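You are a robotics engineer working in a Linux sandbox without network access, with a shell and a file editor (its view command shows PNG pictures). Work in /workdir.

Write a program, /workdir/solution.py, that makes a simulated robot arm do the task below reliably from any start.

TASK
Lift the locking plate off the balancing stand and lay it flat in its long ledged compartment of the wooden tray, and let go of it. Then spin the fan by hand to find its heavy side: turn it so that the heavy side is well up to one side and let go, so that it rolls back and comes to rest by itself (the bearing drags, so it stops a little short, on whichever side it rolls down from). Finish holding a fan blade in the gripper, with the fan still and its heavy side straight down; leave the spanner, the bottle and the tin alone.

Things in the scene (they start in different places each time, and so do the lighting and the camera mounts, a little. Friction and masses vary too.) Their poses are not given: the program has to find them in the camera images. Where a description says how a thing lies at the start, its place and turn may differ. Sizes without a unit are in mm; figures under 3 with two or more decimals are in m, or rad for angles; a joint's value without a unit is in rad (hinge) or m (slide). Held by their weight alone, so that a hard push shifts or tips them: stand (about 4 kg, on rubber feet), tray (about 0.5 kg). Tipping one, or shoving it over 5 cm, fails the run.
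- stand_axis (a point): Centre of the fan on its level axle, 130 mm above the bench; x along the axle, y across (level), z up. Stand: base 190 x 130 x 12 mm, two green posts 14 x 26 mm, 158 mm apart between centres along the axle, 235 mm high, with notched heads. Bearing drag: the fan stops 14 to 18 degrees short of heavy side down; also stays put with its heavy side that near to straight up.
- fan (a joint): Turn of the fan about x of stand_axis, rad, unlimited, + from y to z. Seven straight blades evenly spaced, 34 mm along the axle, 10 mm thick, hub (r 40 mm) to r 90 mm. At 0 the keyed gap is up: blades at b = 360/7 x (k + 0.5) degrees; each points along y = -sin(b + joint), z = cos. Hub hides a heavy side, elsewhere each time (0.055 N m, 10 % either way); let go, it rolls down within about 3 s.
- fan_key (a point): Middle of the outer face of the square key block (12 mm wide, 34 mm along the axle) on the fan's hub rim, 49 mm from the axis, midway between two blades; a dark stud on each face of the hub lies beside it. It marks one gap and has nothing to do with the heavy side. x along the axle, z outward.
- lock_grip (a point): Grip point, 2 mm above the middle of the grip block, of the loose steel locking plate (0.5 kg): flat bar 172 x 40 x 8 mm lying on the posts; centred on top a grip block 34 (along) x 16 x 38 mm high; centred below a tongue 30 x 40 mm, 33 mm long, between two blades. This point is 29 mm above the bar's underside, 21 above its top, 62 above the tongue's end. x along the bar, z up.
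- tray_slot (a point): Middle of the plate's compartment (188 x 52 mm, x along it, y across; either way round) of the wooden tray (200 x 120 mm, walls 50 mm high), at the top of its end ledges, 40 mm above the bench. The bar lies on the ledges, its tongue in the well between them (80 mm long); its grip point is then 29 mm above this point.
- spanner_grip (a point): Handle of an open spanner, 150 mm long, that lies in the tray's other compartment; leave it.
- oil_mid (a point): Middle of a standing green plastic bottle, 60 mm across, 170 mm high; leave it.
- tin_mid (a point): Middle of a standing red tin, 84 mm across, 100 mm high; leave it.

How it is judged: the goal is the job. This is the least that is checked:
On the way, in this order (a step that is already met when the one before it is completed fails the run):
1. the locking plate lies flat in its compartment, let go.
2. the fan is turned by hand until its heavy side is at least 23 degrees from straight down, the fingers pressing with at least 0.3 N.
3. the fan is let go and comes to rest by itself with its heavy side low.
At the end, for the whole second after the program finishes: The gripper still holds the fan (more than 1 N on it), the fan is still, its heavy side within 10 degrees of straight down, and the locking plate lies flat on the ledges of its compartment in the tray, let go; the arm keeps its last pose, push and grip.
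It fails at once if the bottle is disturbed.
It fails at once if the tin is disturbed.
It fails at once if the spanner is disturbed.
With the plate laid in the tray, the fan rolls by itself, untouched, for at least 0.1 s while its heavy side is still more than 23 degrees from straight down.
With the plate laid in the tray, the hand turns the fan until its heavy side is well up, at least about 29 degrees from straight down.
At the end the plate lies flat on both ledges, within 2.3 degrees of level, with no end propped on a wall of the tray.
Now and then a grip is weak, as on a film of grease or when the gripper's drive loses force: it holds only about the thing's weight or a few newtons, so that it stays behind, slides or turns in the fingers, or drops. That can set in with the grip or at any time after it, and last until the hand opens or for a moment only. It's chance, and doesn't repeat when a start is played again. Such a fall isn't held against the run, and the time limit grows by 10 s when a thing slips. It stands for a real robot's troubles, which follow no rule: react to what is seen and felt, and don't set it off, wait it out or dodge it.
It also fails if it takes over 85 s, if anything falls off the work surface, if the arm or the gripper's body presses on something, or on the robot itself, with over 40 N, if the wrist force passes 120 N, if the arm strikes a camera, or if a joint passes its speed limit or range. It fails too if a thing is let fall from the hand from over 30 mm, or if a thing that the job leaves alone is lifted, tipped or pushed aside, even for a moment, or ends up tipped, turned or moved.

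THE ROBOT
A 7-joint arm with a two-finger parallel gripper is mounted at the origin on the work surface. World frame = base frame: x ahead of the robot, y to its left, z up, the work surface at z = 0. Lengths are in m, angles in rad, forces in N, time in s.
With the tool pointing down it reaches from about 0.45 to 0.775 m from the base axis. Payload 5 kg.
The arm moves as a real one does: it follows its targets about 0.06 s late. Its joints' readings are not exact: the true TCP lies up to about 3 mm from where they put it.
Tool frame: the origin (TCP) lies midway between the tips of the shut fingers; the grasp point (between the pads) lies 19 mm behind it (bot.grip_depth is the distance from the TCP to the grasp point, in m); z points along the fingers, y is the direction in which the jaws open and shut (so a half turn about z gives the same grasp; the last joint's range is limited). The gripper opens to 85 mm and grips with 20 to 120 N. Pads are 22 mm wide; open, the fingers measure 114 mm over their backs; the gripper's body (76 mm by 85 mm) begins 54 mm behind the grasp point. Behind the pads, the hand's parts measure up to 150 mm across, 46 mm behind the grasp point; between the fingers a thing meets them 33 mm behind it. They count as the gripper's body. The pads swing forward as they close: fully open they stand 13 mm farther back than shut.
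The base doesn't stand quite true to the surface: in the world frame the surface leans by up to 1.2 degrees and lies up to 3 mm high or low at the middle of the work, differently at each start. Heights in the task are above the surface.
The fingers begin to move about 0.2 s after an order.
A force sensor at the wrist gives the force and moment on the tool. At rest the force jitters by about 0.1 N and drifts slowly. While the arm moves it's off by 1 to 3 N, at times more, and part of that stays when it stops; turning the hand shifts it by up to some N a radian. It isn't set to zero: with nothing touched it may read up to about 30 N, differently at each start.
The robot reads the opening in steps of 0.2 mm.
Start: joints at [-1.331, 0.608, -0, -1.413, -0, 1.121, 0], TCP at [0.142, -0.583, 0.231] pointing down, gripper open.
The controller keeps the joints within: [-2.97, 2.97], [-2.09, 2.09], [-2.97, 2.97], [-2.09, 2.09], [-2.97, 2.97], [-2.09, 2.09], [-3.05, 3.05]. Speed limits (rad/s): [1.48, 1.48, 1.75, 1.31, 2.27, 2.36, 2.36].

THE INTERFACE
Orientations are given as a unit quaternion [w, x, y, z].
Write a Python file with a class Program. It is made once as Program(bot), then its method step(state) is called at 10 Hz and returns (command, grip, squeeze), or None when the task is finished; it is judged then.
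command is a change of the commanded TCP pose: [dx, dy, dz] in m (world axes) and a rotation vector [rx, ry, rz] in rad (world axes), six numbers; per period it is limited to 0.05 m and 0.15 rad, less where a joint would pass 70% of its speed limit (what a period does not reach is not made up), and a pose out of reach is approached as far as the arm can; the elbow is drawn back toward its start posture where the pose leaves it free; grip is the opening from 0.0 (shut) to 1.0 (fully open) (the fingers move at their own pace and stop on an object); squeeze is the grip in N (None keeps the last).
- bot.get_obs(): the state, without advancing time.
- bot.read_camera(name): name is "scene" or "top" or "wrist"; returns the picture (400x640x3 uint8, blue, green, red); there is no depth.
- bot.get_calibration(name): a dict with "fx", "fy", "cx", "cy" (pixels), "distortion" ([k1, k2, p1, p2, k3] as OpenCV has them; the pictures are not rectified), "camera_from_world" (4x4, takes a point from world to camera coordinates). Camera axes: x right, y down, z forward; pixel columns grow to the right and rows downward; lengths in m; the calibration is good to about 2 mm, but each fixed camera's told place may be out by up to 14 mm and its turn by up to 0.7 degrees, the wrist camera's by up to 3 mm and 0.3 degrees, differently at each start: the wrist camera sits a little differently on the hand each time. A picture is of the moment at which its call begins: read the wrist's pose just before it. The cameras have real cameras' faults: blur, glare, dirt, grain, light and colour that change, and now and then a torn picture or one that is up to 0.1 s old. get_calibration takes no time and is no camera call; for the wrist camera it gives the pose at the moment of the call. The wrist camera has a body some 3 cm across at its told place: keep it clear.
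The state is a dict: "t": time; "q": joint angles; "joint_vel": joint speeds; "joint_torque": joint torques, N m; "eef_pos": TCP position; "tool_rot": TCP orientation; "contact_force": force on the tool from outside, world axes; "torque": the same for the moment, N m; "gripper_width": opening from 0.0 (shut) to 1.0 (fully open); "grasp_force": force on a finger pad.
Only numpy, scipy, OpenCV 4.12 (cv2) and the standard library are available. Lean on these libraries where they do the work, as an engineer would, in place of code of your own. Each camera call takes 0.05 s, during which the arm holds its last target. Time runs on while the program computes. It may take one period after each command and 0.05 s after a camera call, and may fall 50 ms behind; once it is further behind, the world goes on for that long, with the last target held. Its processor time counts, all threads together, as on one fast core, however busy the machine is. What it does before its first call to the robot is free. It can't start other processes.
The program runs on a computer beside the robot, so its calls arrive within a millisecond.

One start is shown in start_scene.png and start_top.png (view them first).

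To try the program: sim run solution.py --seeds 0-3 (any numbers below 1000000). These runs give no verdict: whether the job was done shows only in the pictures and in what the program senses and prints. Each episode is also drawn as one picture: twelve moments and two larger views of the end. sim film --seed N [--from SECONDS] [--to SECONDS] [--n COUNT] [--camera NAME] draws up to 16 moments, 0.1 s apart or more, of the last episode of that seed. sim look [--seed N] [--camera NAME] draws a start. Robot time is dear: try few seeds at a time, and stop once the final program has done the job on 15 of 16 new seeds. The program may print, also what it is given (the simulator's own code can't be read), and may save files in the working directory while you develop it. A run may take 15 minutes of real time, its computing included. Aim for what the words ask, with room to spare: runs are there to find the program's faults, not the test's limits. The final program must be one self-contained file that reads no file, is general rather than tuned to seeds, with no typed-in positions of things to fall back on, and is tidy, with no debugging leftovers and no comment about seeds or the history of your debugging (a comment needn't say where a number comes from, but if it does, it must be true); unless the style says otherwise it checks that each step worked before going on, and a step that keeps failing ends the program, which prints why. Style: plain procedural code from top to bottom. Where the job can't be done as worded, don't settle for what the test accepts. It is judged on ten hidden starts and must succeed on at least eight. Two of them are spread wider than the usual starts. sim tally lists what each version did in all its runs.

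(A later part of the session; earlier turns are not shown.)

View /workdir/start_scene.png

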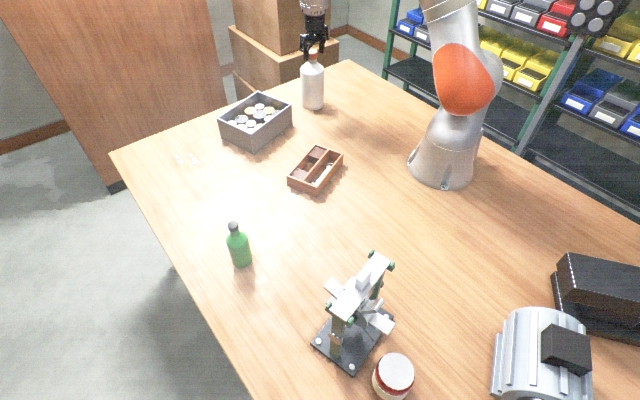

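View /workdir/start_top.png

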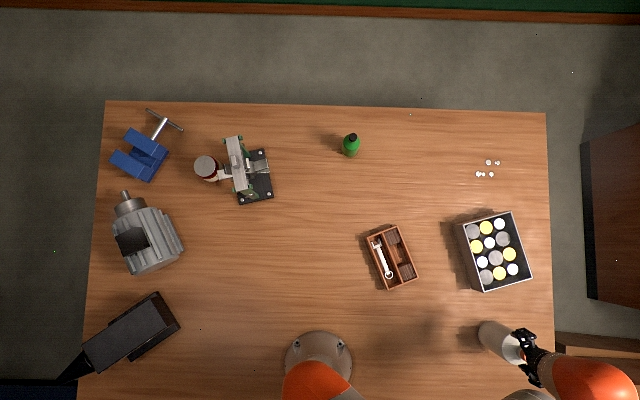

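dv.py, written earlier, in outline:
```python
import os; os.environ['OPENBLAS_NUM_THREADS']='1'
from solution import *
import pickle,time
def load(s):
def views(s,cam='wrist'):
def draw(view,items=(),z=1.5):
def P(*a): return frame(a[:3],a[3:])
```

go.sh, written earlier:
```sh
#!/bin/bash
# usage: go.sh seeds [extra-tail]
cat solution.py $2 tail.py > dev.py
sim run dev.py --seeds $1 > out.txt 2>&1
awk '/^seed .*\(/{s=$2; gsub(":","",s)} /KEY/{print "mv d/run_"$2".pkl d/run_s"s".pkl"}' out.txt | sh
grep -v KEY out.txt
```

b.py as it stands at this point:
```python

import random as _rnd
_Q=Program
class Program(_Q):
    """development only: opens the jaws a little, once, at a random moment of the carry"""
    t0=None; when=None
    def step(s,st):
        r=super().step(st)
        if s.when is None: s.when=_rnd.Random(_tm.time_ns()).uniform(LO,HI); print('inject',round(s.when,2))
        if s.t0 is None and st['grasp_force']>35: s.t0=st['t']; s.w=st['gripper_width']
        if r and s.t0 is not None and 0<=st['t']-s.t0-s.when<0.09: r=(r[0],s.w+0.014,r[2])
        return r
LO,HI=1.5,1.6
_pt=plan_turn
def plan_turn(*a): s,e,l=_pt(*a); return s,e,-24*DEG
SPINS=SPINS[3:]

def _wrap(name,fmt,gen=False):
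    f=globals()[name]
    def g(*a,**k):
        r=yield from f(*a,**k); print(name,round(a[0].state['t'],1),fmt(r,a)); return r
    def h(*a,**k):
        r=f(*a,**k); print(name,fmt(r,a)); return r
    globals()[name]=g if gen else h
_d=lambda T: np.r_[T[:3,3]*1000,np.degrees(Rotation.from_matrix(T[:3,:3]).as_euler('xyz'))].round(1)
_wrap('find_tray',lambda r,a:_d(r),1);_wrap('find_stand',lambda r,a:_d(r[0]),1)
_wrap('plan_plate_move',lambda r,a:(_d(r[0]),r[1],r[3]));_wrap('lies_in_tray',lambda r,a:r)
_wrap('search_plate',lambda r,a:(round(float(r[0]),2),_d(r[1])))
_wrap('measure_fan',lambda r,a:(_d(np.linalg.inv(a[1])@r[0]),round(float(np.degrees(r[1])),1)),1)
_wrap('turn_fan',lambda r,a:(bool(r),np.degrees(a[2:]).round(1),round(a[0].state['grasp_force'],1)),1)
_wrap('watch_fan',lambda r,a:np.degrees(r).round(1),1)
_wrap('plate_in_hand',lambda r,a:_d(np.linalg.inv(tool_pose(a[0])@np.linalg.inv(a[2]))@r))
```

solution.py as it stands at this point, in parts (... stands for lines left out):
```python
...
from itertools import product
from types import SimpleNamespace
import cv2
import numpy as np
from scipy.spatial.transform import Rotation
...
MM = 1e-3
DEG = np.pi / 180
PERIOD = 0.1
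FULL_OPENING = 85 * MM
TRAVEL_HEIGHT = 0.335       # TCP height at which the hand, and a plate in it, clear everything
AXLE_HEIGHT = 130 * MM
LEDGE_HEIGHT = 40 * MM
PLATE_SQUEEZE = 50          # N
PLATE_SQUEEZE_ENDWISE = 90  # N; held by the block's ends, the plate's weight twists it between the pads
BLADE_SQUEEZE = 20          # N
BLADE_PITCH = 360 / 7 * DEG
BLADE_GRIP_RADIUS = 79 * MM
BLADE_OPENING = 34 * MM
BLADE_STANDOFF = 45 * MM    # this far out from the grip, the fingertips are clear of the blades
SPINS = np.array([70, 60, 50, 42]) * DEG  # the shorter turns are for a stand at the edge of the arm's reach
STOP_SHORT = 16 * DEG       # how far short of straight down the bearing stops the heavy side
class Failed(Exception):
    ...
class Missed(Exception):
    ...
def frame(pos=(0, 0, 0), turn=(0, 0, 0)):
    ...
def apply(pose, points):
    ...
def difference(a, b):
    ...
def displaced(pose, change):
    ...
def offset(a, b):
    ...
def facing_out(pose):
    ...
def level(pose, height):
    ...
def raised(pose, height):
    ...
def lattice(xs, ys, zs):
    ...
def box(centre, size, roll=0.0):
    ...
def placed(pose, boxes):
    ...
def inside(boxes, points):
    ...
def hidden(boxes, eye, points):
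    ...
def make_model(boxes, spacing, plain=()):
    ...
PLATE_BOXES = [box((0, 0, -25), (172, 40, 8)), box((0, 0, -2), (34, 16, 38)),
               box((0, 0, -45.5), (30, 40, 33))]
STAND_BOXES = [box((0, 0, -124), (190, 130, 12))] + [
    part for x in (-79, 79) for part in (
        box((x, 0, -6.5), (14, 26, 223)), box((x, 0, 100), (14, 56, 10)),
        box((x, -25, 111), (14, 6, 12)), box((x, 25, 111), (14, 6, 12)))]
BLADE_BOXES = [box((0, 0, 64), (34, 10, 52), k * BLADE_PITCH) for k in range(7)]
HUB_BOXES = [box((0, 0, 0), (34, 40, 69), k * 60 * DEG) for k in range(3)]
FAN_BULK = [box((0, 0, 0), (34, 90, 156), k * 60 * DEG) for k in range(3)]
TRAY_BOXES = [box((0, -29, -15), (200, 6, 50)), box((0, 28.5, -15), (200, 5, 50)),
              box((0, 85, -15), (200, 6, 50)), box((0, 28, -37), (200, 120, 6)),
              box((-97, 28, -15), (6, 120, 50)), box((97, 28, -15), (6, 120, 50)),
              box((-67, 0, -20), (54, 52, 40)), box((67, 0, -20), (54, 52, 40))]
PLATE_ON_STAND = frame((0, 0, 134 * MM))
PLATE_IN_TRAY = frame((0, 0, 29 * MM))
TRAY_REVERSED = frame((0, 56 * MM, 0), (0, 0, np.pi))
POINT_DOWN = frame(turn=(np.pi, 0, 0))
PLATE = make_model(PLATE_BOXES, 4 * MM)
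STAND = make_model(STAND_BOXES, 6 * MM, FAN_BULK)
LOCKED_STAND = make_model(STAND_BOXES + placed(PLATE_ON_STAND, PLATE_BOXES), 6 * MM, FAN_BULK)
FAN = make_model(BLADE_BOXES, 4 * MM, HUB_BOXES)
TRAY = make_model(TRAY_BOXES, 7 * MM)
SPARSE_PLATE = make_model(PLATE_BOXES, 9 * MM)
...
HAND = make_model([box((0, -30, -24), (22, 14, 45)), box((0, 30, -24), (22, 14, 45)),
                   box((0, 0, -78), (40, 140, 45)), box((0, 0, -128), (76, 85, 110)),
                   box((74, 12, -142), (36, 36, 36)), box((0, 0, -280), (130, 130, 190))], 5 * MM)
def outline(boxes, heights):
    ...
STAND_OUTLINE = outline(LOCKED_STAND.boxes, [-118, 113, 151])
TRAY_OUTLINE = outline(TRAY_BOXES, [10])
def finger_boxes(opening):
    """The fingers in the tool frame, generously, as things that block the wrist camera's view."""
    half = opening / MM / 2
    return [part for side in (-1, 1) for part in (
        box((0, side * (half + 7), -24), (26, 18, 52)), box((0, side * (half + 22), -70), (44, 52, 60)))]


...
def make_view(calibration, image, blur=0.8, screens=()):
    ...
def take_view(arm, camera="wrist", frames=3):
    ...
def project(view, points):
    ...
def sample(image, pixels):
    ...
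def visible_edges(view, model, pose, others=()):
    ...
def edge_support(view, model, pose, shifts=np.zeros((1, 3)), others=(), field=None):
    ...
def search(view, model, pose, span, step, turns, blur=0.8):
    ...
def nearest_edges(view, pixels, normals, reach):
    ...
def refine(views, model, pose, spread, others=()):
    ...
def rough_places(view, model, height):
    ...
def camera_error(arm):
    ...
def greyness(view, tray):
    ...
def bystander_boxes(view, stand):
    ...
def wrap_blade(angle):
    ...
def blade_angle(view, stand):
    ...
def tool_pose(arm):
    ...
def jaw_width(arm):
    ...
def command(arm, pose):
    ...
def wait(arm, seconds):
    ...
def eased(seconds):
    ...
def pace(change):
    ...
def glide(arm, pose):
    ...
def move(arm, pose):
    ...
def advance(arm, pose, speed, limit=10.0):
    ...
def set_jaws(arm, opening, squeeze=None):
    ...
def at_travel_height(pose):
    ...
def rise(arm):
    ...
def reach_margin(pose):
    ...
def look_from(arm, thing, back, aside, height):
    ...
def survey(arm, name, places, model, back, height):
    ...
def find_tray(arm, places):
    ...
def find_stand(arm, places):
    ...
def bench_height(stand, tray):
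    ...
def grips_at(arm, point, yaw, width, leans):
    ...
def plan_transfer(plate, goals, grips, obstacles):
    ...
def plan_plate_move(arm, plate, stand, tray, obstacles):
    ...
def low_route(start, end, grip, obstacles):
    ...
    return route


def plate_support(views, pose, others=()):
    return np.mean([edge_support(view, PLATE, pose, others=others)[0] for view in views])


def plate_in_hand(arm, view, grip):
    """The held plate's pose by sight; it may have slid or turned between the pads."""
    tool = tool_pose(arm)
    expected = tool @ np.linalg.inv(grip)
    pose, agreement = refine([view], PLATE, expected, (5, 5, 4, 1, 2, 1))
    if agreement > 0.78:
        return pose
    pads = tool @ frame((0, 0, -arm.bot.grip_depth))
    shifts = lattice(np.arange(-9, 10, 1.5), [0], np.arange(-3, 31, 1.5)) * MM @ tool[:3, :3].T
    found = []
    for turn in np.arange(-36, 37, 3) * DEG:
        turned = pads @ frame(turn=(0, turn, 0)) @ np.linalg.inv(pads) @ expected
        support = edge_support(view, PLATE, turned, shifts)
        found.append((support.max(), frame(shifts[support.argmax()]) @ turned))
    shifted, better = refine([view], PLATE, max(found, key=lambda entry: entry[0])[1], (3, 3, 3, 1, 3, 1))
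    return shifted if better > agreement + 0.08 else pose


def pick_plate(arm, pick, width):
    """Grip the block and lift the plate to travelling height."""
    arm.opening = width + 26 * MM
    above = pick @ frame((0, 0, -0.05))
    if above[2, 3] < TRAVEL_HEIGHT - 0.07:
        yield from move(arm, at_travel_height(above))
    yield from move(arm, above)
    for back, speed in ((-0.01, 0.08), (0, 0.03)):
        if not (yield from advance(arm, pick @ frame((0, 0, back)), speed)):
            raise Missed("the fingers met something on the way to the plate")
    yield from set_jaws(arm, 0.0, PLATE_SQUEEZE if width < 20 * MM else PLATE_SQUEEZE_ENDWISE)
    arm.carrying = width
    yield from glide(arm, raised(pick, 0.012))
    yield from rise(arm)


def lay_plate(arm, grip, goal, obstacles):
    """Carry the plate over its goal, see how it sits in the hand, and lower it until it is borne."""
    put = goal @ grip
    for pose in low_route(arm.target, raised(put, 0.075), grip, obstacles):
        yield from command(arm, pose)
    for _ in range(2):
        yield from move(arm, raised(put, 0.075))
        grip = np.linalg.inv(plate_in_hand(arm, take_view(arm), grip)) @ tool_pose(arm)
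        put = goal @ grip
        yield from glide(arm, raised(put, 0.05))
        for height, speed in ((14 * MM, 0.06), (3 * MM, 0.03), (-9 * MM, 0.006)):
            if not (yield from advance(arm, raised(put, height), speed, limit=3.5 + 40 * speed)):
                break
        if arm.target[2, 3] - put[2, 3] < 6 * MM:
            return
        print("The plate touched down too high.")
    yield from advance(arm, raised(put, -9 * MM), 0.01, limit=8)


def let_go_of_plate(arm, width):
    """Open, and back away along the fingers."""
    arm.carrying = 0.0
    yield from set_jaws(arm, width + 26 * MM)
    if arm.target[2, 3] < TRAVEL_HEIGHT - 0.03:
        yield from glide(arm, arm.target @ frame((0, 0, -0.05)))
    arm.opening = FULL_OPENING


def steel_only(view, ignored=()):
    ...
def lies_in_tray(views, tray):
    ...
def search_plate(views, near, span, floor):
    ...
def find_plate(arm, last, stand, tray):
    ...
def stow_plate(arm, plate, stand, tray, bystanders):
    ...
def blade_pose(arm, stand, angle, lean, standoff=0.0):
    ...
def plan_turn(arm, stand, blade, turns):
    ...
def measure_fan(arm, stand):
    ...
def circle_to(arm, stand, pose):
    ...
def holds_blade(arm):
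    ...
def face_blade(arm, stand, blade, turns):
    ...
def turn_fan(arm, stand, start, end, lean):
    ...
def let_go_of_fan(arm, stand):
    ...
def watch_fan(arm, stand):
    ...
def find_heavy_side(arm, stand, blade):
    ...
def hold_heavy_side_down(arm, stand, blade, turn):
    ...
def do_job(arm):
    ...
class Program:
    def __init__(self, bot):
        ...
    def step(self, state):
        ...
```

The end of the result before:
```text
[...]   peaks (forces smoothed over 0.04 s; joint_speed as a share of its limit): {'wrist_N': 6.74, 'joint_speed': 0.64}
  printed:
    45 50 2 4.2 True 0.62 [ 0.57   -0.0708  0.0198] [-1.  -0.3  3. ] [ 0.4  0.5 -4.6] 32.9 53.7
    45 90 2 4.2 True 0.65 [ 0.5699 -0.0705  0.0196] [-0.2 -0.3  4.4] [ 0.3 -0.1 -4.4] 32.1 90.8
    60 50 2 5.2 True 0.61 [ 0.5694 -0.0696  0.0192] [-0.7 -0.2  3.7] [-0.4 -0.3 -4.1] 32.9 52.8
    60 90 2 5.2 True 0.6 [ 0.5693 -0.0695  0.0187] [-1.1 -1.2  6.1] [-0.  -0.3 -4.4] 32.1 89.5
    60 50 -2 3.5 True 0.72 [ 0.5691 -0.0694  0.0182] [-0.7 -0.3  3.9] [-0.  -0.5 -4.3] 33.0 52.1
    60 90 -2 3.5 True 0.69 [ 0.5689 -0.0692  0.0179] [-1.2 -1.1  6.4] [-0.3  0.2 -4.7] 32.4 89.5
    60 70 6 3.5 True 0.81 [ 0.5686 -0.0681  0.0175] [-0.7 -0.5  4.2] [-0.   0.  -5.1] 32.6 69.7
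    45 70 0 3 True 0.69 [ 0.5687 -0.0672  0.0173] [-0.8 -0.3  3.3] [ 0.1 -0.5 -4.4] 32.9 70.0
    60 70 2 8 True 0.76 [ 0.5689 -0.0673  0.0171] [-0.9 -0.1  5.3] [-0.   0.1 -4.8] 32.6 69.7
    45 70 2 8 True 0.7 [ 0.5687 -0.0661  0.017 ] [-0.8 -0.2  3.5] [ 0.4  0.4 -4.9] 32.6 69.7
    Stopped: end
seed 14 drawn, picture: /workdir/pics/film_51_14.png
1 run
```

```bash
cd /workdir; python3 - <<'E'
s=open('solution.py').read()
def rep(a,b):
    global s
    assert s.count(a)==1,a
    s=s.replace(a,b)
def between(a,b,new):
    global s
    i=s.index(a);j=s.index(b,i);s=s[:i]+new+s[j:]
rep("box((0, side * (half + 7), -24), (26, 18, 52)), box((0, side * (half + 22), -70), (44, 52, 60)))]",
    "box((0, side * (half + 9), -24), (26, 16, 52)), box((0, side * (half + 26), -70), (44, 44, 60)))]")
rep("the tool frame, generously, as","the tool frame, as")
between("def plate_in_hand","def pick_plate",'''def plate_in_hand(arm, view, grip):
    """The held plate's pose, which may have slid or turned between the pads, and its support."""
    view, tool = steel_only(view), tool_pose(arm)
    expected = tool @ np.linalg.inv(grip)
    pads = tool @ frame((0, 0, -arm.bot.grip_depth))
    shifts = lattice(np.arange(-9, 10, 1.5), (-1, 0, 1), np.arange(-3, 34, 1.5)) * MM @ tool[:3, :3].T
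    found = []
    for turn in np.arange(-36, 37, 3) * DEG:
        turned = pads @ frame(turn=(0, turn, 0)) @ np.linalg.inv(pads) @ expected
        support = edge_support(view, PLATE, turned, shifts)
        found.append((support.max(), frame(shifts[support.argmax()]) @ turned))
    unmoved, _ = refine([view], PLATE, expected, (4, 4, 3, 1, 1.5, 1))
    moved, _ = refine([view], PLATE, max(found, key=lambda entry: entry[0])[1], (3, 3, 3, 1, 2, 1))
    pose = moved if plate_support([view], moved) > plate_support([view], unmoved) + 0.12 else unmoved
    return pose, plate_support([view], pose)


''')
between("    for _ in range(2):\n        yield from move(arm, raised(put, 0.075))","def let_go_of_plate",'''    for retry in (False, True):
        yield from move(arm, raised(put, 0.075))
        plate, support = plate_in_hand(arm, take_view(arm), grip)
        put = goal @ np.linalg.inv(plate) @ tool_pose(arm)
        yield from glide(arm, raised(put, 0.05))
        top_speed = 0.012 if retry or support < 0.5 else 0.045
        for height, speed in ((14 * MM, top_speed), (3 * MM, top_speed / 2), (-9 * MM, 0.006)):
            if not (yield from advance(arm, raised(put, height), speed, limit=3.8 + 40 * speed)):
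                break
        if arm.target[2, 3] - put[2, 3] < 6 * MM:
            return
        print("The plate touched down too high.")


''')
open('solution.py','w').write(s)
E
python3 - <<'E'
from dv import *
G=frame((0,0,-.0157))@POINT_DOWN
for s,ii in ((2,(5,6)),(6,(5,6)),(7,(6,)),(8,(6,)),(9,(6,)),(10,(6,)),(11,(6,))):
    V=views(s)
    for i in ii:
        v=V[i];arm=SimpleNamespace(bot=SimpleNamespace(grip_depth=.0187),state={'eef_pos':v.tool[:3,3],'tool_rot':np.roll(Rotation.from_matrix(v.tool[:3,:3]).as_quat(),1)})
        t=time.time();p,q=plate_in_hand(arm,v,G);print(s,q,offset(v.tool@np.linalg.inv(G),p),time.time()-t)
E
sed -i "s/@np.linalg.inv(a\[2\]))@r))/@np.linalg.inv(a[2]))@r[0]))/" b.py
echo "_wrap('plate_in_hand',lambda r,a:(_d(np.linalg.inv(tool_pose(a[0])@np.linalg.inv(a[2]))@r[0]),round(float(r[1]),2)))" >> log.py
./go.sh 23 b.py
```

```text
2 0.97043926 [-0.0003 -0.0007 -0.0274  0.0001  0.0007  0.0007] 0.05043816566467285
2 0.89085853 [-0.0007  0.0001 -0.027   0.0003 -0.0009  0.0037] 0.04552602767944336
6 0.62573695 [-0.0001 -0.0004 -0.0004 -0.0004  0.0017  0.0035] 0.05220389366149902
6 0.7888021 [-0.0003 -0.0002  0.0003  0.0004 -0.0059  0.0028] 0.050508737564086914
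7 0.78020304 [ 0.0006  0.0009  0.0002  0.003  -0.0044  0.0006] 0.04768538475036621
8 0.8121033 [-0.0001  0.0012 -0.0006  0.0021 -0.002  -0.0013] 0.055013418197631836
9 0.7287267 [-0.0006 -0.0001  0.0005 -0.0024  0.0014 -0.0012] 0.05293631553649902
10 0.70064825 [-0.0001  0.0018  0.0006  0.0016 -0.0025  0.0009] 0.05251431465148926
11 0.79757833 [-0.0006 -0.      0.0002 -0.0014  0.0009  0.0009] 0.056214094161987305
seed 23: ran (92.31 s, 7.46 s of it while the program computed)
  peaks (forces smoothed over 0.04 s; joint_speed as a share of its limit): {'wrist_N': 10.38, 'joint_speed': 0.67}
  printed:
    inject 1.53
    find_tray 6.2 [ 467.1 -255.    43.2    0.    -0.3   -7.7]
    find_stand 11.0 [675.7 162.1 131.1  -0.5  -0.5 -25.2]
    plan_plate_move (array([  0. ,   0. , -15.7, 180. ,   0. ,   0. ]), 0.016, True)
    Looking for the plate again: it is not between the fingers.
    lies_in_tray False
    search_plate (1.07, array([612.5,  73.6,  18.8, -90.3,  -0.8, -23.9]))
    plan_plate_move (array([  0. ,  12.3, -43.5,   0. , -70. , -90. ]), 0.03, False)
    plate_in_hand [-0.1 23.7  1.1 -2.3  0.1  0.1]
    lies_in_tray False
    search_plate (0.99, array([544.4, -82.3,  21.2,  89.8,  -0.2,  -6.7]))
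    plan_plate_move (array([ -0. , -10.2,  -8.2, 180. ,  45. ,  90. ]), 0.034, True)
    plate_in_hand [-0.1  1.5 -0.6 -0.2 -0.2  0.2]
    lies_in_tray True
    measure_fan 76.2 (array([ 0.3, -0.3, -0.1, -0. ,  0. ,  0.2]), -19.2)
    turn_fan 82.1 (True, array([-18.4,  23.6, -24. ]), 22.9)
    watch_fan 85.8 [ 11.6 103.1]
    turn_fan 91.0 (True, array([  1.,  17., -24.]), 23.5)
    Done: the plate is in the tray and the fan is held with its heavy side down.
seed 23 drawn, picture: /workdir/pics/film_52_23.png
1 run
```

```bash
cd /workdir; python3 - <<'E'
from dv import *
L=load(23);f0=L[0][0]['contact_force'];last=None
for st,r,p in L:
    f=st['contact_force']-f0;k=(round(st['gripper_width']*85),round(st['grasp_force']/8),round(f[2]/4))
    if 26<st['t']<42 and k!=last: print(f"{st['t']:.2f}",st['eef_pos'],f.round(1),round(st['gripper_width']*85,1),round(st['grasp_force'],1))
    last=k
V=[v for v in views(23) if 30<v.t<40];v=V[0]
arm=SimpleNamespace(bot=SimpleNamespace(grip_depth=.0187),state={'eef_pos':v.tool[:3,3],'tool_rot':np.roll(Rotation.from_matrix(v.tool[:3,:3]).as_quat(),1)})
G=frame((0,.0123,-.0435));G[:3,:3]=Rotation.from_euler('xyz',[0,-70,-90],degrees=True).as_matrix()
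p,q=plate_in_hand(arm,v,G);e=v.tool@np.linalg.inv(G);u=refine([v],PLATE,e,(4,4,3,1,1.5,1))[0]
print(q,offset(e,p),plate_support([steel_only(v)],u),plate_support([v],u),plate_support([v],p))
tile([draw(v,[(PLATE,p)]),draw(v,[(PLATE,u)])],2)
E
```

View /workdir/m.png

```text
28.80 [0.595  0.0337 0.0068] [-1.2  0.3 -0.3] 42.9 0.0
28.90 [0.595  0.0337 0.0069] [-3.9  1.7 22.8] 28.8 88.5
29.00 [0.5951 0.0337 0.007 ] [-2.3 -0.3  7.5] 28.8 89.1
29.10 [0.5948 0.0337 0.0082] [-1.3  0.4 -6. ] 28.8 89.0
29.50 [0.5946 0.0336 0.0274] [-1.6  0.5 -7.4] 28.5 98.8
29.90 [0.5949 0.0336 0.1139] [-2.  -1.2 -5.2] 28.5 98.8
30.10 [0.595  0.0336 0.178 ] [-0.9  0.3 -6.1] 28.5 98.8
30.20 [0.5951 0.0336 0.2107] [-2.   0.6 -5.3] 28.5 98.8
31.30 [0.5938 0.0319 0.3347] [-1.5  0.6 -6.1] 28.5 98.8
31.40 [0.5933 0.031  0.3347] [-1.8  0.6 -5.6] 28.5 98.8
31.50 [0.5927 0.03   0.3347] [-1.3  0.4 -6.1] 28.5 98.8
31.80 [0.5904 0.026  0.3347] [-1.5  0.1 -5.9] 28.5 98.8
31.90 [0.5895 0.0244 0.3347] [-1.5 -0.1 -6.6] 28.5 98.8
32.00 [0.5884 0.0227 0.3347] [-1.7  0.7 -4.7] 28.5 98.8
33.20 [ 0.5722 -0.0055  0.2085] [-1.1  0.  -7.1] 28.5 98.8
33.50 [ 0.5674 -0.0133  0.1355] [ 0.1  1.3 -4.9] 28.5 98.8
33.70 [ 0.5644 -0.0185  0.1012] [-0.2  1.7 -6.2] 28.5 98.7
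34.10 [ 0.559  -0.0281  0.0846] [-0.5  0.5 -5.5] 28.5 98.8
34.50 [ 0.5544 -0.0362  0.0847] [ 0.2  0.  -6.1] 28.5 98.8
34.60 [ 0.5534 -0.038   0.0847] [-0.2  0.  -5.6] 28.5 98.8
35.40 [ 0.5485 -0.0465  0.0847] [-0.  -0.1 -6. ] 28.5 98.8
36.75 [ 0.5482 -0.0469  0.084 ] [-0.3 -0.9 -5.7] 28.5 98.7
36.85 [ 0.5481 -0.046   0.0824] [ 0.1 -0.4 -6.3] 28.5 98.7
36.95 [ 0.5482 -0.0454  0.0794] [ 0.2 -0.4 -5.3] 28.5 98.8
41.25 [ 0.5482 -0.0457  0.0228] [-0.   0.   0.3] 41.7 0.0
41.35 [ 0.5482 -0.0456  0.0228] [ 0.  -0.2  0.6] 55.4 0.0
41.45 [ 0.5482 -0.0456  0.0228] [-0.1 -0.1  0.6] 56.0 0.0
0.8930692 [-0.0001  0.0243  0.0011 -0.0392  0.0022  0.0025] 0.6027956 0.66226995 0.9172958
```

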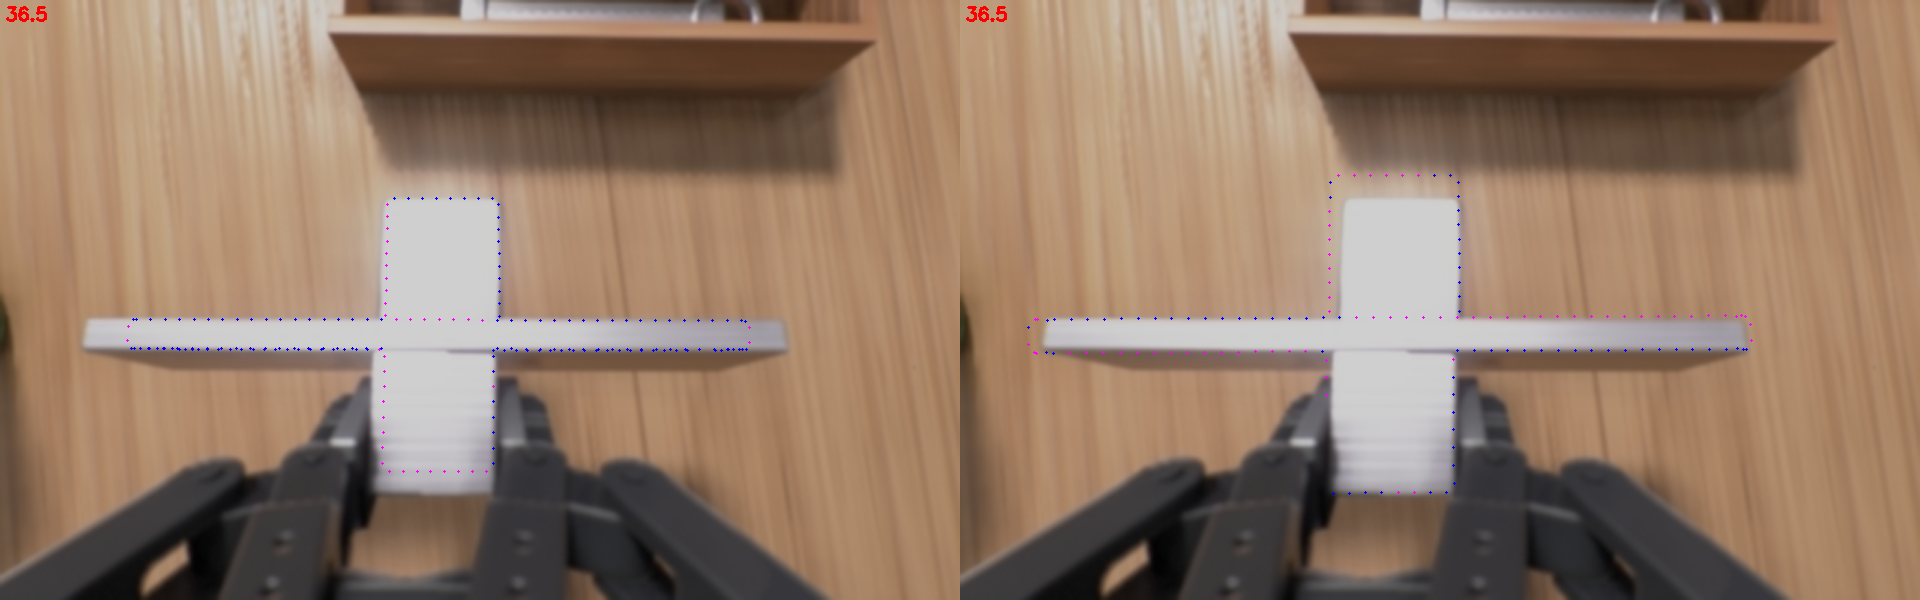

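```bash
cd /workdir; python3 - <<'E'
s=open('solution.py').read()
def rep(a,b):
    global s
    assert s.count(a)==1,a
    s=s.replace(a,b)
rep("        support = edge_support(view, PLATE, turned, shifts)\n","        support = edge_support(view, PLATE, turned, shifts) - 8 * np.linalg.norm(shifts, axis=1)\n")
rep("(-9 * MM, 0.006)","(-40 * MM, 0.006)")
open('solution.py','w').write(s)
E
python3 - <<'E'
from dv import *
G=frame((0,0,-.0157))@POINT_DOWN;H=frame((0,.0123,-.0435));H[:3,:3]=Rotation.from_euler('xyz',[0,-70,-90],degrees=True).as_matrix()
for v,g in ((views(2)[5],G),(views(2)[6],G),(views(9)[6],G),([v for v in views(23) if 30<v.t<40][0],H)):
    arm=SimpleNamespace(bot=SimpleNamespace(grip_depth=.0187),state={'eef_pos':v.tool[:3,3],'tool_rot':np.roll(Rotation.from_matrix(v.tool[:3,:3]).as_quat(),1)})
    p,q=plate_in_hand(arm,v,g);print(q,offset(v.tool@np.linalg.inv(g),p))
E
sed 's/^LO,HI=.*/LO,HI=0.0,0.05/; s/s.when<0.3/s.when<0.6/' inj.py > e.py; cat >> e.py <<'E'
_h=hold_heavy_side_down
def hold_heavy_side_down(arm,stand,blade,turn):
    yield from _h(arm,stand,blade,turn)
    yield from let_go_of_fan(arm,stand)
    held,_=yield from watch_fan(arm,stand)
    plan=yield from face_blade(arm,stand,held,np.sign(turn)*SPINS[2:3])
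    yield from turn_fan(arm,stand,*plan); yield from let_go_of_fan(arm,stand)
    other,r=yield from watch_fan(arm,stand)
    gap=np.sign(turn)*((np.sign(turn)*(other-blade))%BLADE_PITCH)
    print('CHECK rests apart',np.degrees(gap),'final hold off their midpoint by',np.degrees(wrap_blade(held-blade-gap/2)))
E
cat log.py >> e.py; ./go.sh 3-5 e.py
```

```text
0.97043926 [-0.0003 -0.0007 -0.0274  0.0001  0.0007  0.0007]
0.89085853 [-0.0007  0.0001 -0.027   0.0003 -0.0009  0.0037]
0.7287267 [-0.0006 -0.0001  0.0005 -0.0024  0.0014 -0.0012]
0.89229566 [-0.0002  0.0161  0.0013 -0.0346  0.0012  0.0013]
seed 3: ran (68.44 s, 2.09 s of it while the program computed)
  peaks (forces smoothed over 0.04 s; joint_speed as a share of its limit): {'wrist_N': 9.42, 'joint_speed': 0.54}
  printed:
    inject 0.05
    find_tray 6.5 [ 506.9 -228.2   33.2    0.4   -0.6    1.2]
    find_stand 10.5 [497.7  18.5 124.3   0.5  -1.3  -0.5]
    plan_plate_move (array([  0. ,   0. , -15.7, 180. ,   0. ,   0. ]), 0.016, True)
    Looking for the plate again: it is not between the fingers.
    lies_in_tray False
    plan_plate_move (array([  0. ,   0. , -15.7, 180. ,   0. ,   0. ]), 0.016, True)
    Looking for the plate again: it is not between the fingers.
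    lies_in_tray False
    plan_plate_move (array([  0. ,   0. , -15.7, 180. ,   0. ,   0. ]), 0.016, True)
    plate_in_hand (array([-0.3, -0.3,  0.8, -0. ,  0.1, -0.1]), 0.74)
    lies_in_tray True
    measure_fan 38.9 (array([ 0.4, -0.3,  0.6, -0. ,  0.1,  0.3]), 0.9)
    turn_fan 47.0 (True, array([-50.5,  19.5,   0. ]), 23.1)
    watch_fan 50.2 [  0.7 -40.8]
    turn_fan 54.5 (True, array([  0.3, -15.7,   0. ]), 22.0)
    watch_fan 56.8 [-15.7   0. ]
    turn_fan 64.0 (True, array([ 35.5, -14.5,   0. ]), 21.6)
    watch_fan 66.9 [22.1 16.8]
    CHECK rests apart -30.02357630257063 final hold off their midpoint by -1.4385846972312564
    Done: the plate is in the tray and the fan is held with its heavy side down.
seed 4: ran (63.23 s, 2.63 s of it while the program computed)
  peaks (forces smoothed over 0.04 s; joint_speed as a share of its limit): {'wrist_N': 9.23, 'joint_speed': 0.7}
  printed:
    inject 0.0
    find_tray 6.7 [ 514.  -143.8   39.2   -0.1   -0.3   -0.5]
    find_stand 11.1 [652.2 255.4 125.6   0.8   0.6   0.1]
    plan_plate_move (array([  0. ,   0. , -15.7, 180. ,   0. ,   0. ]), 0.016, True)
    Looking for the plate again: it is not between the fingers.
    lies_in_tray False
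    plan_plate_move (array([  0. ,   0. , -15.7, 180. ,   0. ,   0. ]), 0.016, True)
    plate_in_hand (array([-0.3, -0.2,  0.7, -0. ,  0. , -0.1]), 0.76)
    lies_in_tray True
    measure_fan 32.6 (array([ 0.2, -0.2,  0.3, -0.1,  0.1, -0. ]), 18.6)
    turn_fan 40.1 (True, array([-33.2,  36.8,  -8. ]), 19.6)
    watch_fan 43.9 [-10.3 -27. ]
    turn_fan 49.3 (True, array([ -9.3, -25.3,   0. ]), 19.4)
    watch_fan 52.0 [25.6  0. ]
    turn_fan 58.7 (True, array([ 25.5, -24.5,   0. ]), 22.3)
    watch_fan 61.8 [ 8.4 13.5]
    CHECK rests apart -32.7389971305872 final hold off their midpoint by 0.7539874351593755
    Done: the plate is in the tray and the fan is held with its heavy side down.
seed 5: ran (62.48 s, 2.43 s of it while the program computed)
  peaks (forces smoothed over 0.04 s; joint_speed as a share of its limit): {'wrist_N': 13.3, 'joint_speed': 0.55}
  printed:
    inject 0.04
    find_tray 6.7 [ 503.6 -234.2   30.8    0.5   -0.2   10.4]
    find_stand 11.2 [653.1 135.1 126.4   1.1   0.1 -13. ]
    plan_plate_move (array([  0. ,   0. , -15.7, 180. ,   0. ,   0. ]), 0.016, True)
    Looking for the plate again: it is not between the fingers.
    lies_in_tray False
    plan_plate_move (array([  0. ,   0. , -15.7, 180. ,   0. ,   0. ]), 0.016, True)
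    plate_in_hand (array([ 0.6,  0.5,  1. , -0.5, -0.1, -0.4]), 0.65)
    lies_in_tray True
    measure_fan 32.8 (array([ 0.2, -0.4,  0.6, -0. ,  0. ,  0.6]), 8.9)
    turn_fan 40.7 (True, array([-42.8,  27.2,  -8. ]), 19.7)
    watch_fan 43.7 [-11.9 -17.9]
    turn_fan 48.8 (True, array([-12.1, -28.1,   0. ]), 21.2)
    watch_fan 51.3 [23.1  0. ]
    turn_fan 58.1 (True, array([ 22.8, -27.2,   0. ]), 22.8)
    watch_fan 61.0 [ 8.2 16.1]
    CHECK rests apart -31.346471986908686 final hold off their midpoint by -0.8325073063955178
    Done: the plate is in the tray and the fan is held with its heavy side down.
seed 3 drawn, picture: /workdir/pics/film_55_3.png
seed 4 drawn, picture: /workdir/pics/film_55_4.png
seed 5 drawn, picture: /workdir/pics/film_55_5.png
3 run
```

```bash
cd /workdir; python3 - <<'E'
from dv import *
L=load(3);f0=L[0][0]['contact_force'];n=0
for st,r,p in L:
    f=st['contact_force']-f0
    n=n+1 if st['grasp_force']>.3 else 0
    if st['t']<31 and 0<n<12: print(f"{st['t']:.2f}",st['eef_pos'],f.round(1),round(st['gripper_width']*85,1),round(st['grasp_force'],1),round(r[1]*85,1),r[2])
E
```

```text
13.79 [0.4949 0.0174 0.2424] [ 0.2 -0.3  3.8] 15.3 49.4 0.0 50
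13.89 [0.4949 0.0174 0.2425] [-0.9  0.   2.8] 15.3 49.6 17.8 50
13.99 [0.4947 0.0174 0.2438] [-0.5  0.1 -5.4] 15.3 48.7 17.8 50
14.09 [0.4947 0.0174 0.2484] [-1.   0.3 -5.8] 15.3 48.7 17.8 50
20.84 [0.4949 0.0182 0.2421] [-1.9 -1.3 10.3] 15.3 50.4 0.0 50
20.94 [0.4949 0.0181 0.2422] [-1.9  0.1  5. ] 15.3 49.8 0.0 50
21.04 [0.4947 0.0181 0.2435] [-0.7  2.1 -5.1] 15.3 48.7 0.0 50
21.14 [0.4947 0.0181 0.2481] [ 0.1  0.4 -4.5] 15.1 48.7 0.0 50
21.24 [0.4948 0.0181 0.2526] [-0.5  0.4 -4.1] 15.0 48.7 0.0 50
21.34 [0.4947 0.0181 0.2568] [-0.3  0.2 -5.3] 14.8 48.7 0.0 50
21.44 [0.4946 0.0181 0.2671] [-0.8  1.1 -4.8] 14.3 48.8 0.0 50
27.89 [0.4949 0.0188 0.2421] [-1.8 -1.3 10.2] 15.3 50.4 0.0 50
27.99 [0.4949 0.0188 0.2422] [-2.  -0.2  5.4] 15.3 49.8 0.0 50
28.09 [0.4947 0.0188 0.2435] [-0.4  0.5 -5.9] 15.3 49.2 0.0 50
28.19 [0.4946 0.0188 0.2481] [ 0.4 -0.5 -5.8] 15.3 49.2 0.0 50
28.29 [0.4948 0.0188 0.2526] [ 0.   0.2 -5.1] 15.3 49.2 0.0 50
28.39 [0.4947 0.0188 0.2568] [ 0.   0.2 -5.3] 15.3 49.2 0.0 50
28.49 [0.4945 0.0188 0.2671] [ 0.1  0.5 -6.1] 15.3 49.2 0.0 50
28.59 [0.4947 0.0188 0.2849] [ 0.3  0.1 -6.8] 15.3 49.2 0.0 50
28.69 [0.4948 0.0188 0.3053] [-0.3  0.6 -5.6] 15.3 49.2 0.0 50
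28.79 [0.4949 0.0188 0.3227] [ 0.6 -0.  -4. ] 15.3 49.3 0.0 50
28.89 [0.4949 0.0188 0.3326] [ 0.1  0.3 -5.1] 15.3 49.3 0.0 50
```

```bash
cd /workdir; grep -n "print(\|DBG\|pickle" solution.py; awk 'length>120{print FILENAME": "FNR": "length}' solution.py; python3 - <<'E'
import ast,re
s=open('solution.py').read();t=ast.parse(s)
for n in t.body:
    names=[n.name] if hasattr(n,'name') else [x.id for x in getattr(n,'targets',[])]
    for k in names:
        if len(re.findall(r'\b'+k+r'\b',s))<2: print('unused',k)
print(len(s.splitlines()))
E
sim run solution.py --seeds 100-107
```

```text
650:        print("The plate touched down too high.")
756:            print(f"Looking for the plate again: {reason}.")
892:        print("The spin did not show the heavy side; spinning again.")
903:        print("The blade is not held where it should be; gripping again.")
922:    print("Done: the plate is in the tray and the fan is held with its heavy side down.")
938:            print(f"Stopped: {reason}")
solution.py: 571: 121
solution.py: 575: 124
unused Program
939
seed 100: ran (42.13 s, 1.82 s of it while the program computed)
  peaks (forces smoothed over 0.04 s; joint_speed as a share of its limit): {'wrist_N': 8.1, 'joint_speed': 0.61}
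  printed:
    Done: the plate is in the tray and the fan is held with its heavy side down.
seed 101: ran (44.48 s, 2.03 s of it while the program computed)
  peaks (forces smoothed over 0.04 s; joint_speed as a share of its limit): {'wrist_N': 8.07, 'joint_speed': 0.7}
  printed:
    Done: the plate is in the tray and the fan is held with its heavy side down.
seed 102: ran (44.23 s, 1.93 s of it while the program computed)
  peaks (forces smoothed over 0.04 s; joint_speed as a share of its limit): {'wrist_N': 9.22, 'joint_speed': 0.52}
  printed:
    Done: the plate is in the tray and the fan is held with its heavy side down.
seed 103: ran (41.41 s, 1.91 s of it while the program computed)
  peaks (forces smoothed over 0.04 s; joint_speed as a share of its limit): {'wrist_N': 7.77, 'joint_speed': 0.49}
  printed:
    Done: the plate is in the tray and the fan is held with its heavy side down.
seed 104: ran (45.38 s, 1.78 s of it while the program computed)
  peaks (forces smoothed over 0.04 s; joint_speed as a share of its limit): {'wrist_N': 14.0, 'joint_speed': 0.66}
  printed:
    Done: the plate is in the tray and the fan is held with its heavy side down.
seed 105: ran (44.23 s, 1.73 s of it while the program computed)
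  peaks (forces smoothed over 0.04 s; joint_speed as a share of its limit): {'wrist_N': 10.83, 'joint_speed': 0.49}
  printed:
    Done: the plate is in the tray and the fan is held with its heavy side down.
seed 106: ran (43.68 s, 1.73 s of it while the program computed)
  peaks (forces smoothed over 0.04 s; joint_speed as a share of its limit): {'wrist_N': 17.74, 'joint_speed': 0.59}
  printed:
    Done: the plate is in the tray and the fan is held with its heavy side down.
seed 107: ran (42.16 s, 1.91 s of it while the program computed)
  peaks (forces smoothed over 0.04 s; joint_speed as a share of its limit): {'wrist_N': 8.56, 'joint_speed': 0.54}
  printed:
    Done: the plate is in the tray and the fan is held with its heavy side down.
seed 100 drawn, picture: /workdir/pics/film_63_100.png
seed 101 drawn, picture: /workdir/pics/film_63_101.png
seed 102 drawn, picture: /workdir/pics/film_63_102.png
seed 103 drawn, picture: /workdir/pics/film_63_103.png
seed 104 drawn, picture: /workdir/pics/film_63_104.png
seed 105 drawn, picture: /workdir/pics/film_63_105.png
seed 106 drawn, picture: /workdir/pics/film_63_106.png
seed 107 drawn, picture: /workdir/pics/film_63_107.png
8 run
```

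```bash
cd /workdir; sim run solution.py --seeds 108-115 | grep -v drawn; python3 - <<'E'
import cv2,glob,numpy as np
ims=[cv2.resize(cv2.imread(sorted(glob.glob(f'pics/film_*_{s}.png'))[-1])[675:],None,fx=.55,fy=.55,interpolation=cv2.INTER_AREA) for s in range(100,116)]
ims+=[ims[0]*0]*2
cv2.imwrite('m.png',np.vstack([np.hstack(ims[i:i+3]) for i in range(0,18,3)]))
E
```

View /workdir/m.png

```text
seed 108: ran (43.78 s, 1.77 s of it while the program computed)
  peaks (forces smoothed over 0.04 s; joint_speed as a share of its limit): {'wrist_N': 7.87, 'joint_speed': 0.64}
  printed:
    Done: the plate is in the tray and the fan is held with its heavy side down.
seed 109: ran (43.01 s, 2.56 s of it while the program computed)
  peaks (forces smoothed over 0.04 s; joint_speed as a share of its limit): {'wrist_N': 8.26, 'joint_speed': 0.51}
  printed:
    Done: the plate is in the tray and the fan is held with its heavy side down.
seed 110: ran (42.9 s, 2.15 s of it while the program computed)
  peaks (forces smoothed over 0.04 s; joint_speed as a share of its limit): {'wrist_N': 7.75, 'joint_speed': 0.49}
  printed:
    Done: the plate is in the tray and the fan is held with its heavy side down.
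seed 111: ran (43.08 s, 1.73 s of it while the program computed)
  peaks (forces smoothed over 0.04 s; joint_speed as a share of its limit): {'wrist_N': 7.79, 'joint_speed': 0.56}
  printed:
    Done: the plate is in the tray and the fan is held with its heavy side down.
seed 112: ran (48.94 s, 1.84 s of it while the program computed)
  peaks (forces smoothed over 0.04 s; joint_speed as a share of its limit): {'wrist_N': 7.8, 'joint_speed': 0.62}
  printed:
    The plate touched down too high.
    Done: the plate is in the tray and the fan is held with its heavy side down.
seed 113: ran (41.38 s, 1.83 s of it while the program computed)
  peaks (forces smoothed over 0.04 s; joint_speed as a share of its limit): {'wrist_N': 11.62, 'joint_speed': 0.46}
  printed:
    Done: the plate is in the tray and the fan is held with its heavy side down.
seed 114: ran (42.98 s, 1.88 s of it while the program computed)
  peaks (forces smoothed over 0.04 s; joint_speed as a share of its limit): {'wrist_N': 7.81, 'joint_speed': 0.53}
  printed:
    Done: the plate is in the tray and the fan is held with its heavy side down.
seed 115: ran (44.13 s, 1.97 s of it while the program computed)
  peaks (forces smoothed over 0.04 s; joint_speed as a share of its limit): {'wrist_N': 15.79, 'joint_speed': 0.5}
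  printed:
    Done: the plate is in the tray and the fan is held with its heavy side down.
8 run
```

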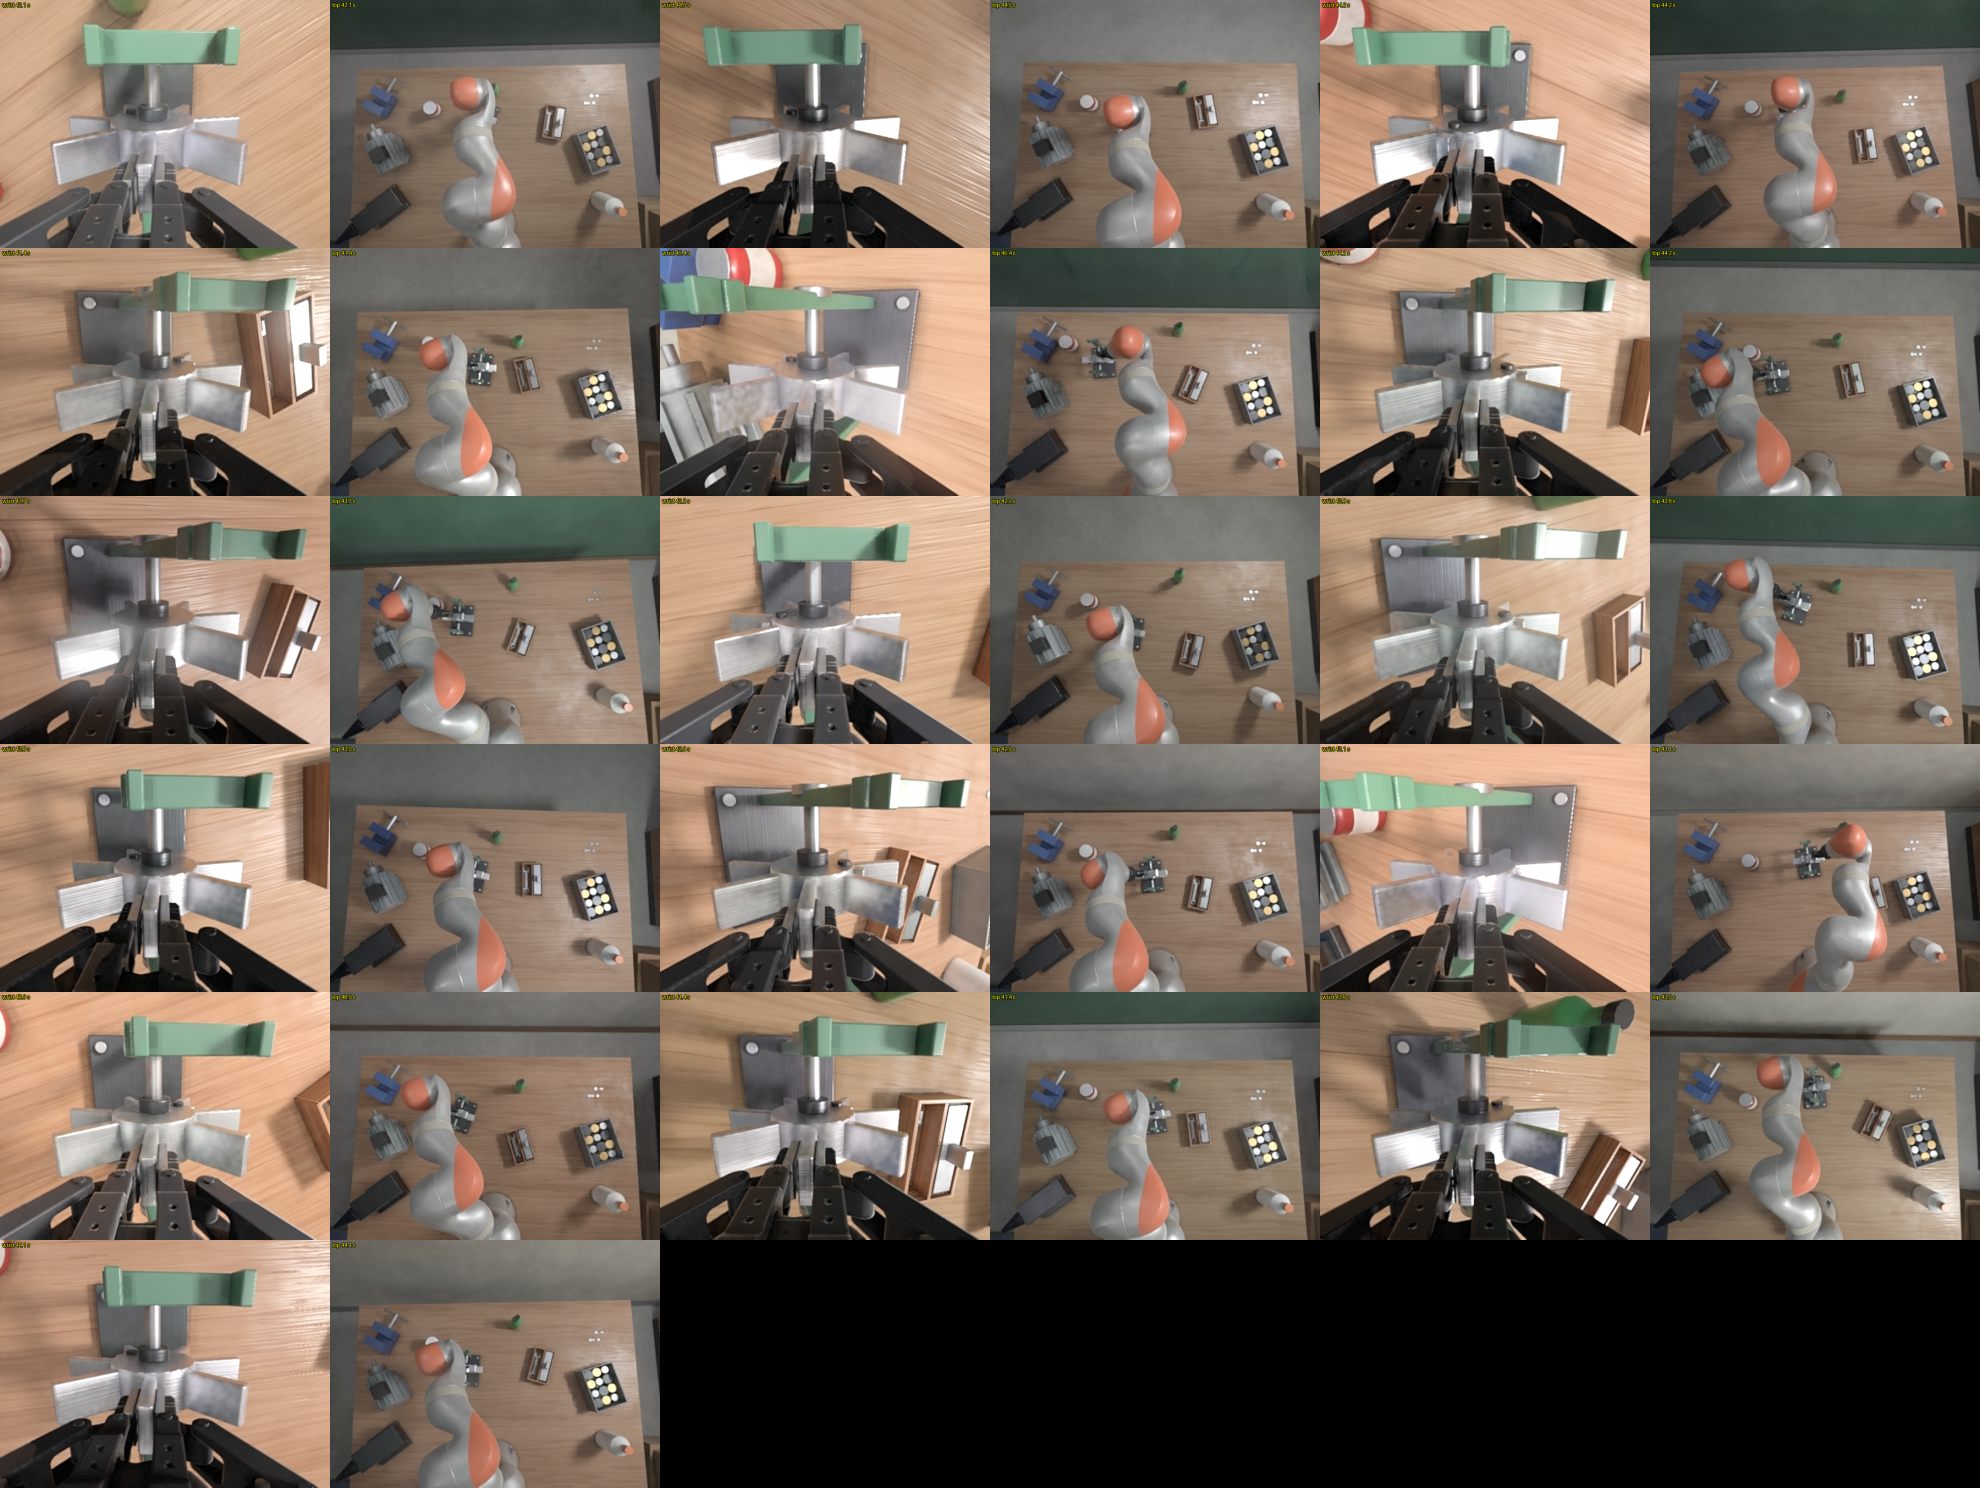

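```bash
cd /workdir; sim film --seed 112 --from 14 --to 27 --n 16 --camera wrist; sim tally | tail -8
```

```text
picture: /workdir/pics/part_4_112.png
version 7, dev.py: 3 runs, on seeds 13,20-21; peak wrist force 9 N, highest fall 188 mm, largest shift of a thing to be left alone 20 mm
version 8, dev.py: 4 runs, on seeds 12-15; peak wrist force 10 N, highest fall 188 mm, largest shift of a thing to be left alone 0 mm
version 9, dev.py: 1 runs, on seeds 2; peak wrist force 82 N, highest fall 0 mm, largest shift of a thing to be left alone 0 mm
version 10, dev.py: 1 runs, on seeds 23; peak wrist force 10 N, highest fall 185 mm, largest shift of a thing to be left alone 0 mm
version 11, dev.py: 1 runs, on seeds 14; peak wrist force 7 N, highest fall 0 mm, largest shift of a thing to be left alone 0 mm
version 12, dev.py: 1 runs, on seeds 23; peak wrist force 10 N, highest fall 202 mm, largest shift of a thing to be left alone 0 mm
version 13, dev.py: 3 runs, on seeds 3-5; peak wrist force 13 N, highest fall 1 mm, largest shift of a thing to be left alone 0 mm
version 14, solution.py as it stands: 16 runs, on seeds 100-115; peak wrist force 18 N, highest fall 3 mm, largest shift of a thing to be left alone 0 mm
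```

View /workdir/pics/part_4_112.png

```bash
cd /workdir; sim tally | head -7
```

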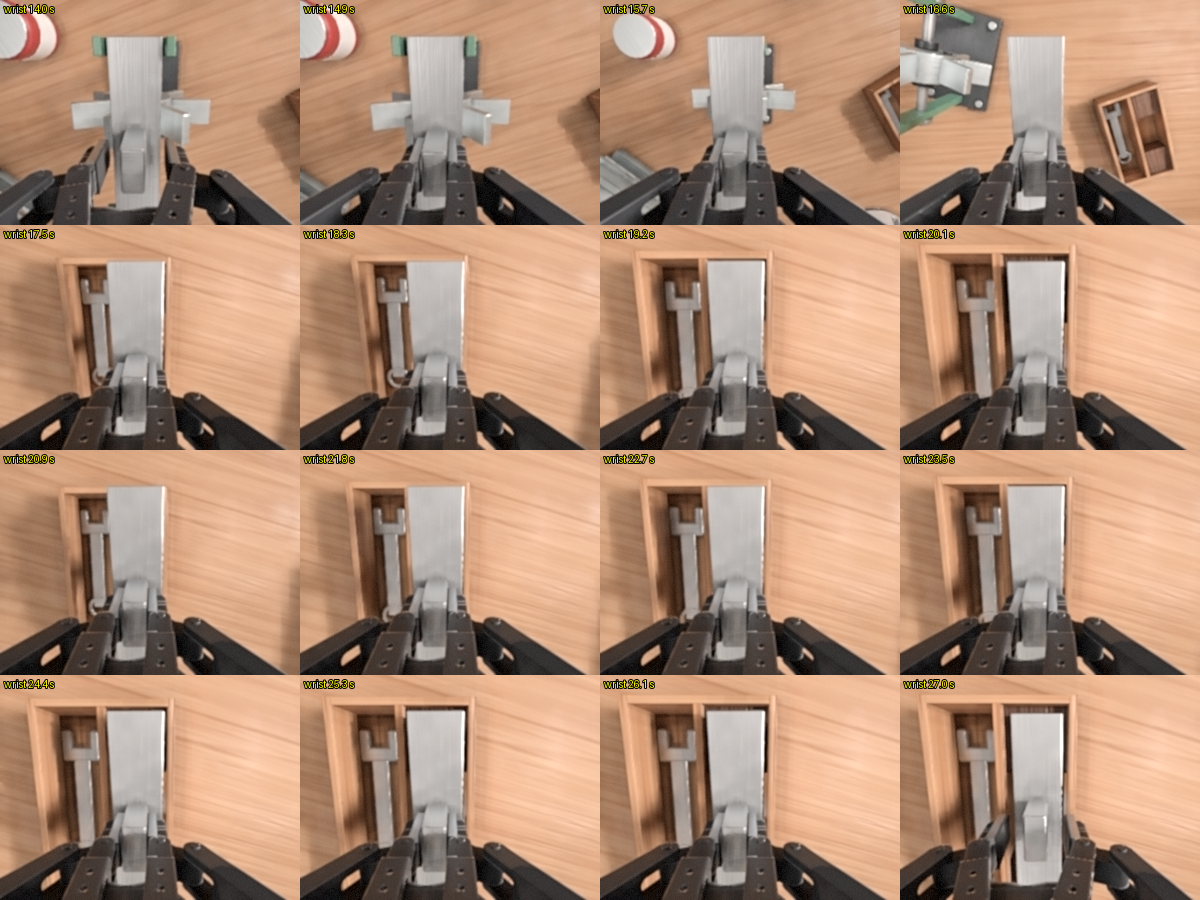

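```text
versions 1-2: 25 runs
version 3, dev.py: 1 runs, on seeds 1; peak wrist force 3 N, highest fall 0 mm, largest shift of a thing to be left alone 0 mm
version 4, dev.py: 1 runs, on seeds 1; peak wrist force 38 N, highest fall 0 mm, largest shift of a thing to be left alone 0 mm
version 5, dev.py: 6 runs, on seeds 6-11; peak wrist force 35 N, highest fall 0 mm, largest shift of a thing to be left alone 0 mm
version 6, dev.py: 8 runs, on seeds 12-19; peak wrist force 8 N, highest fall 286 mm, largest shift of a thing to be left alone 3 mm
version 7, dev.py: 3 runs, on seeds 13,20-21; peak wrist force 9 N, highest fall 188 mm, largest shift of a thing to be left alone 20 mm
version 8, dev.py: 4 runs, on seeds 12-15; peak wrist force 10 N, highest fall 188 mm, largest shift of a thing to be left alone 0 mm
```

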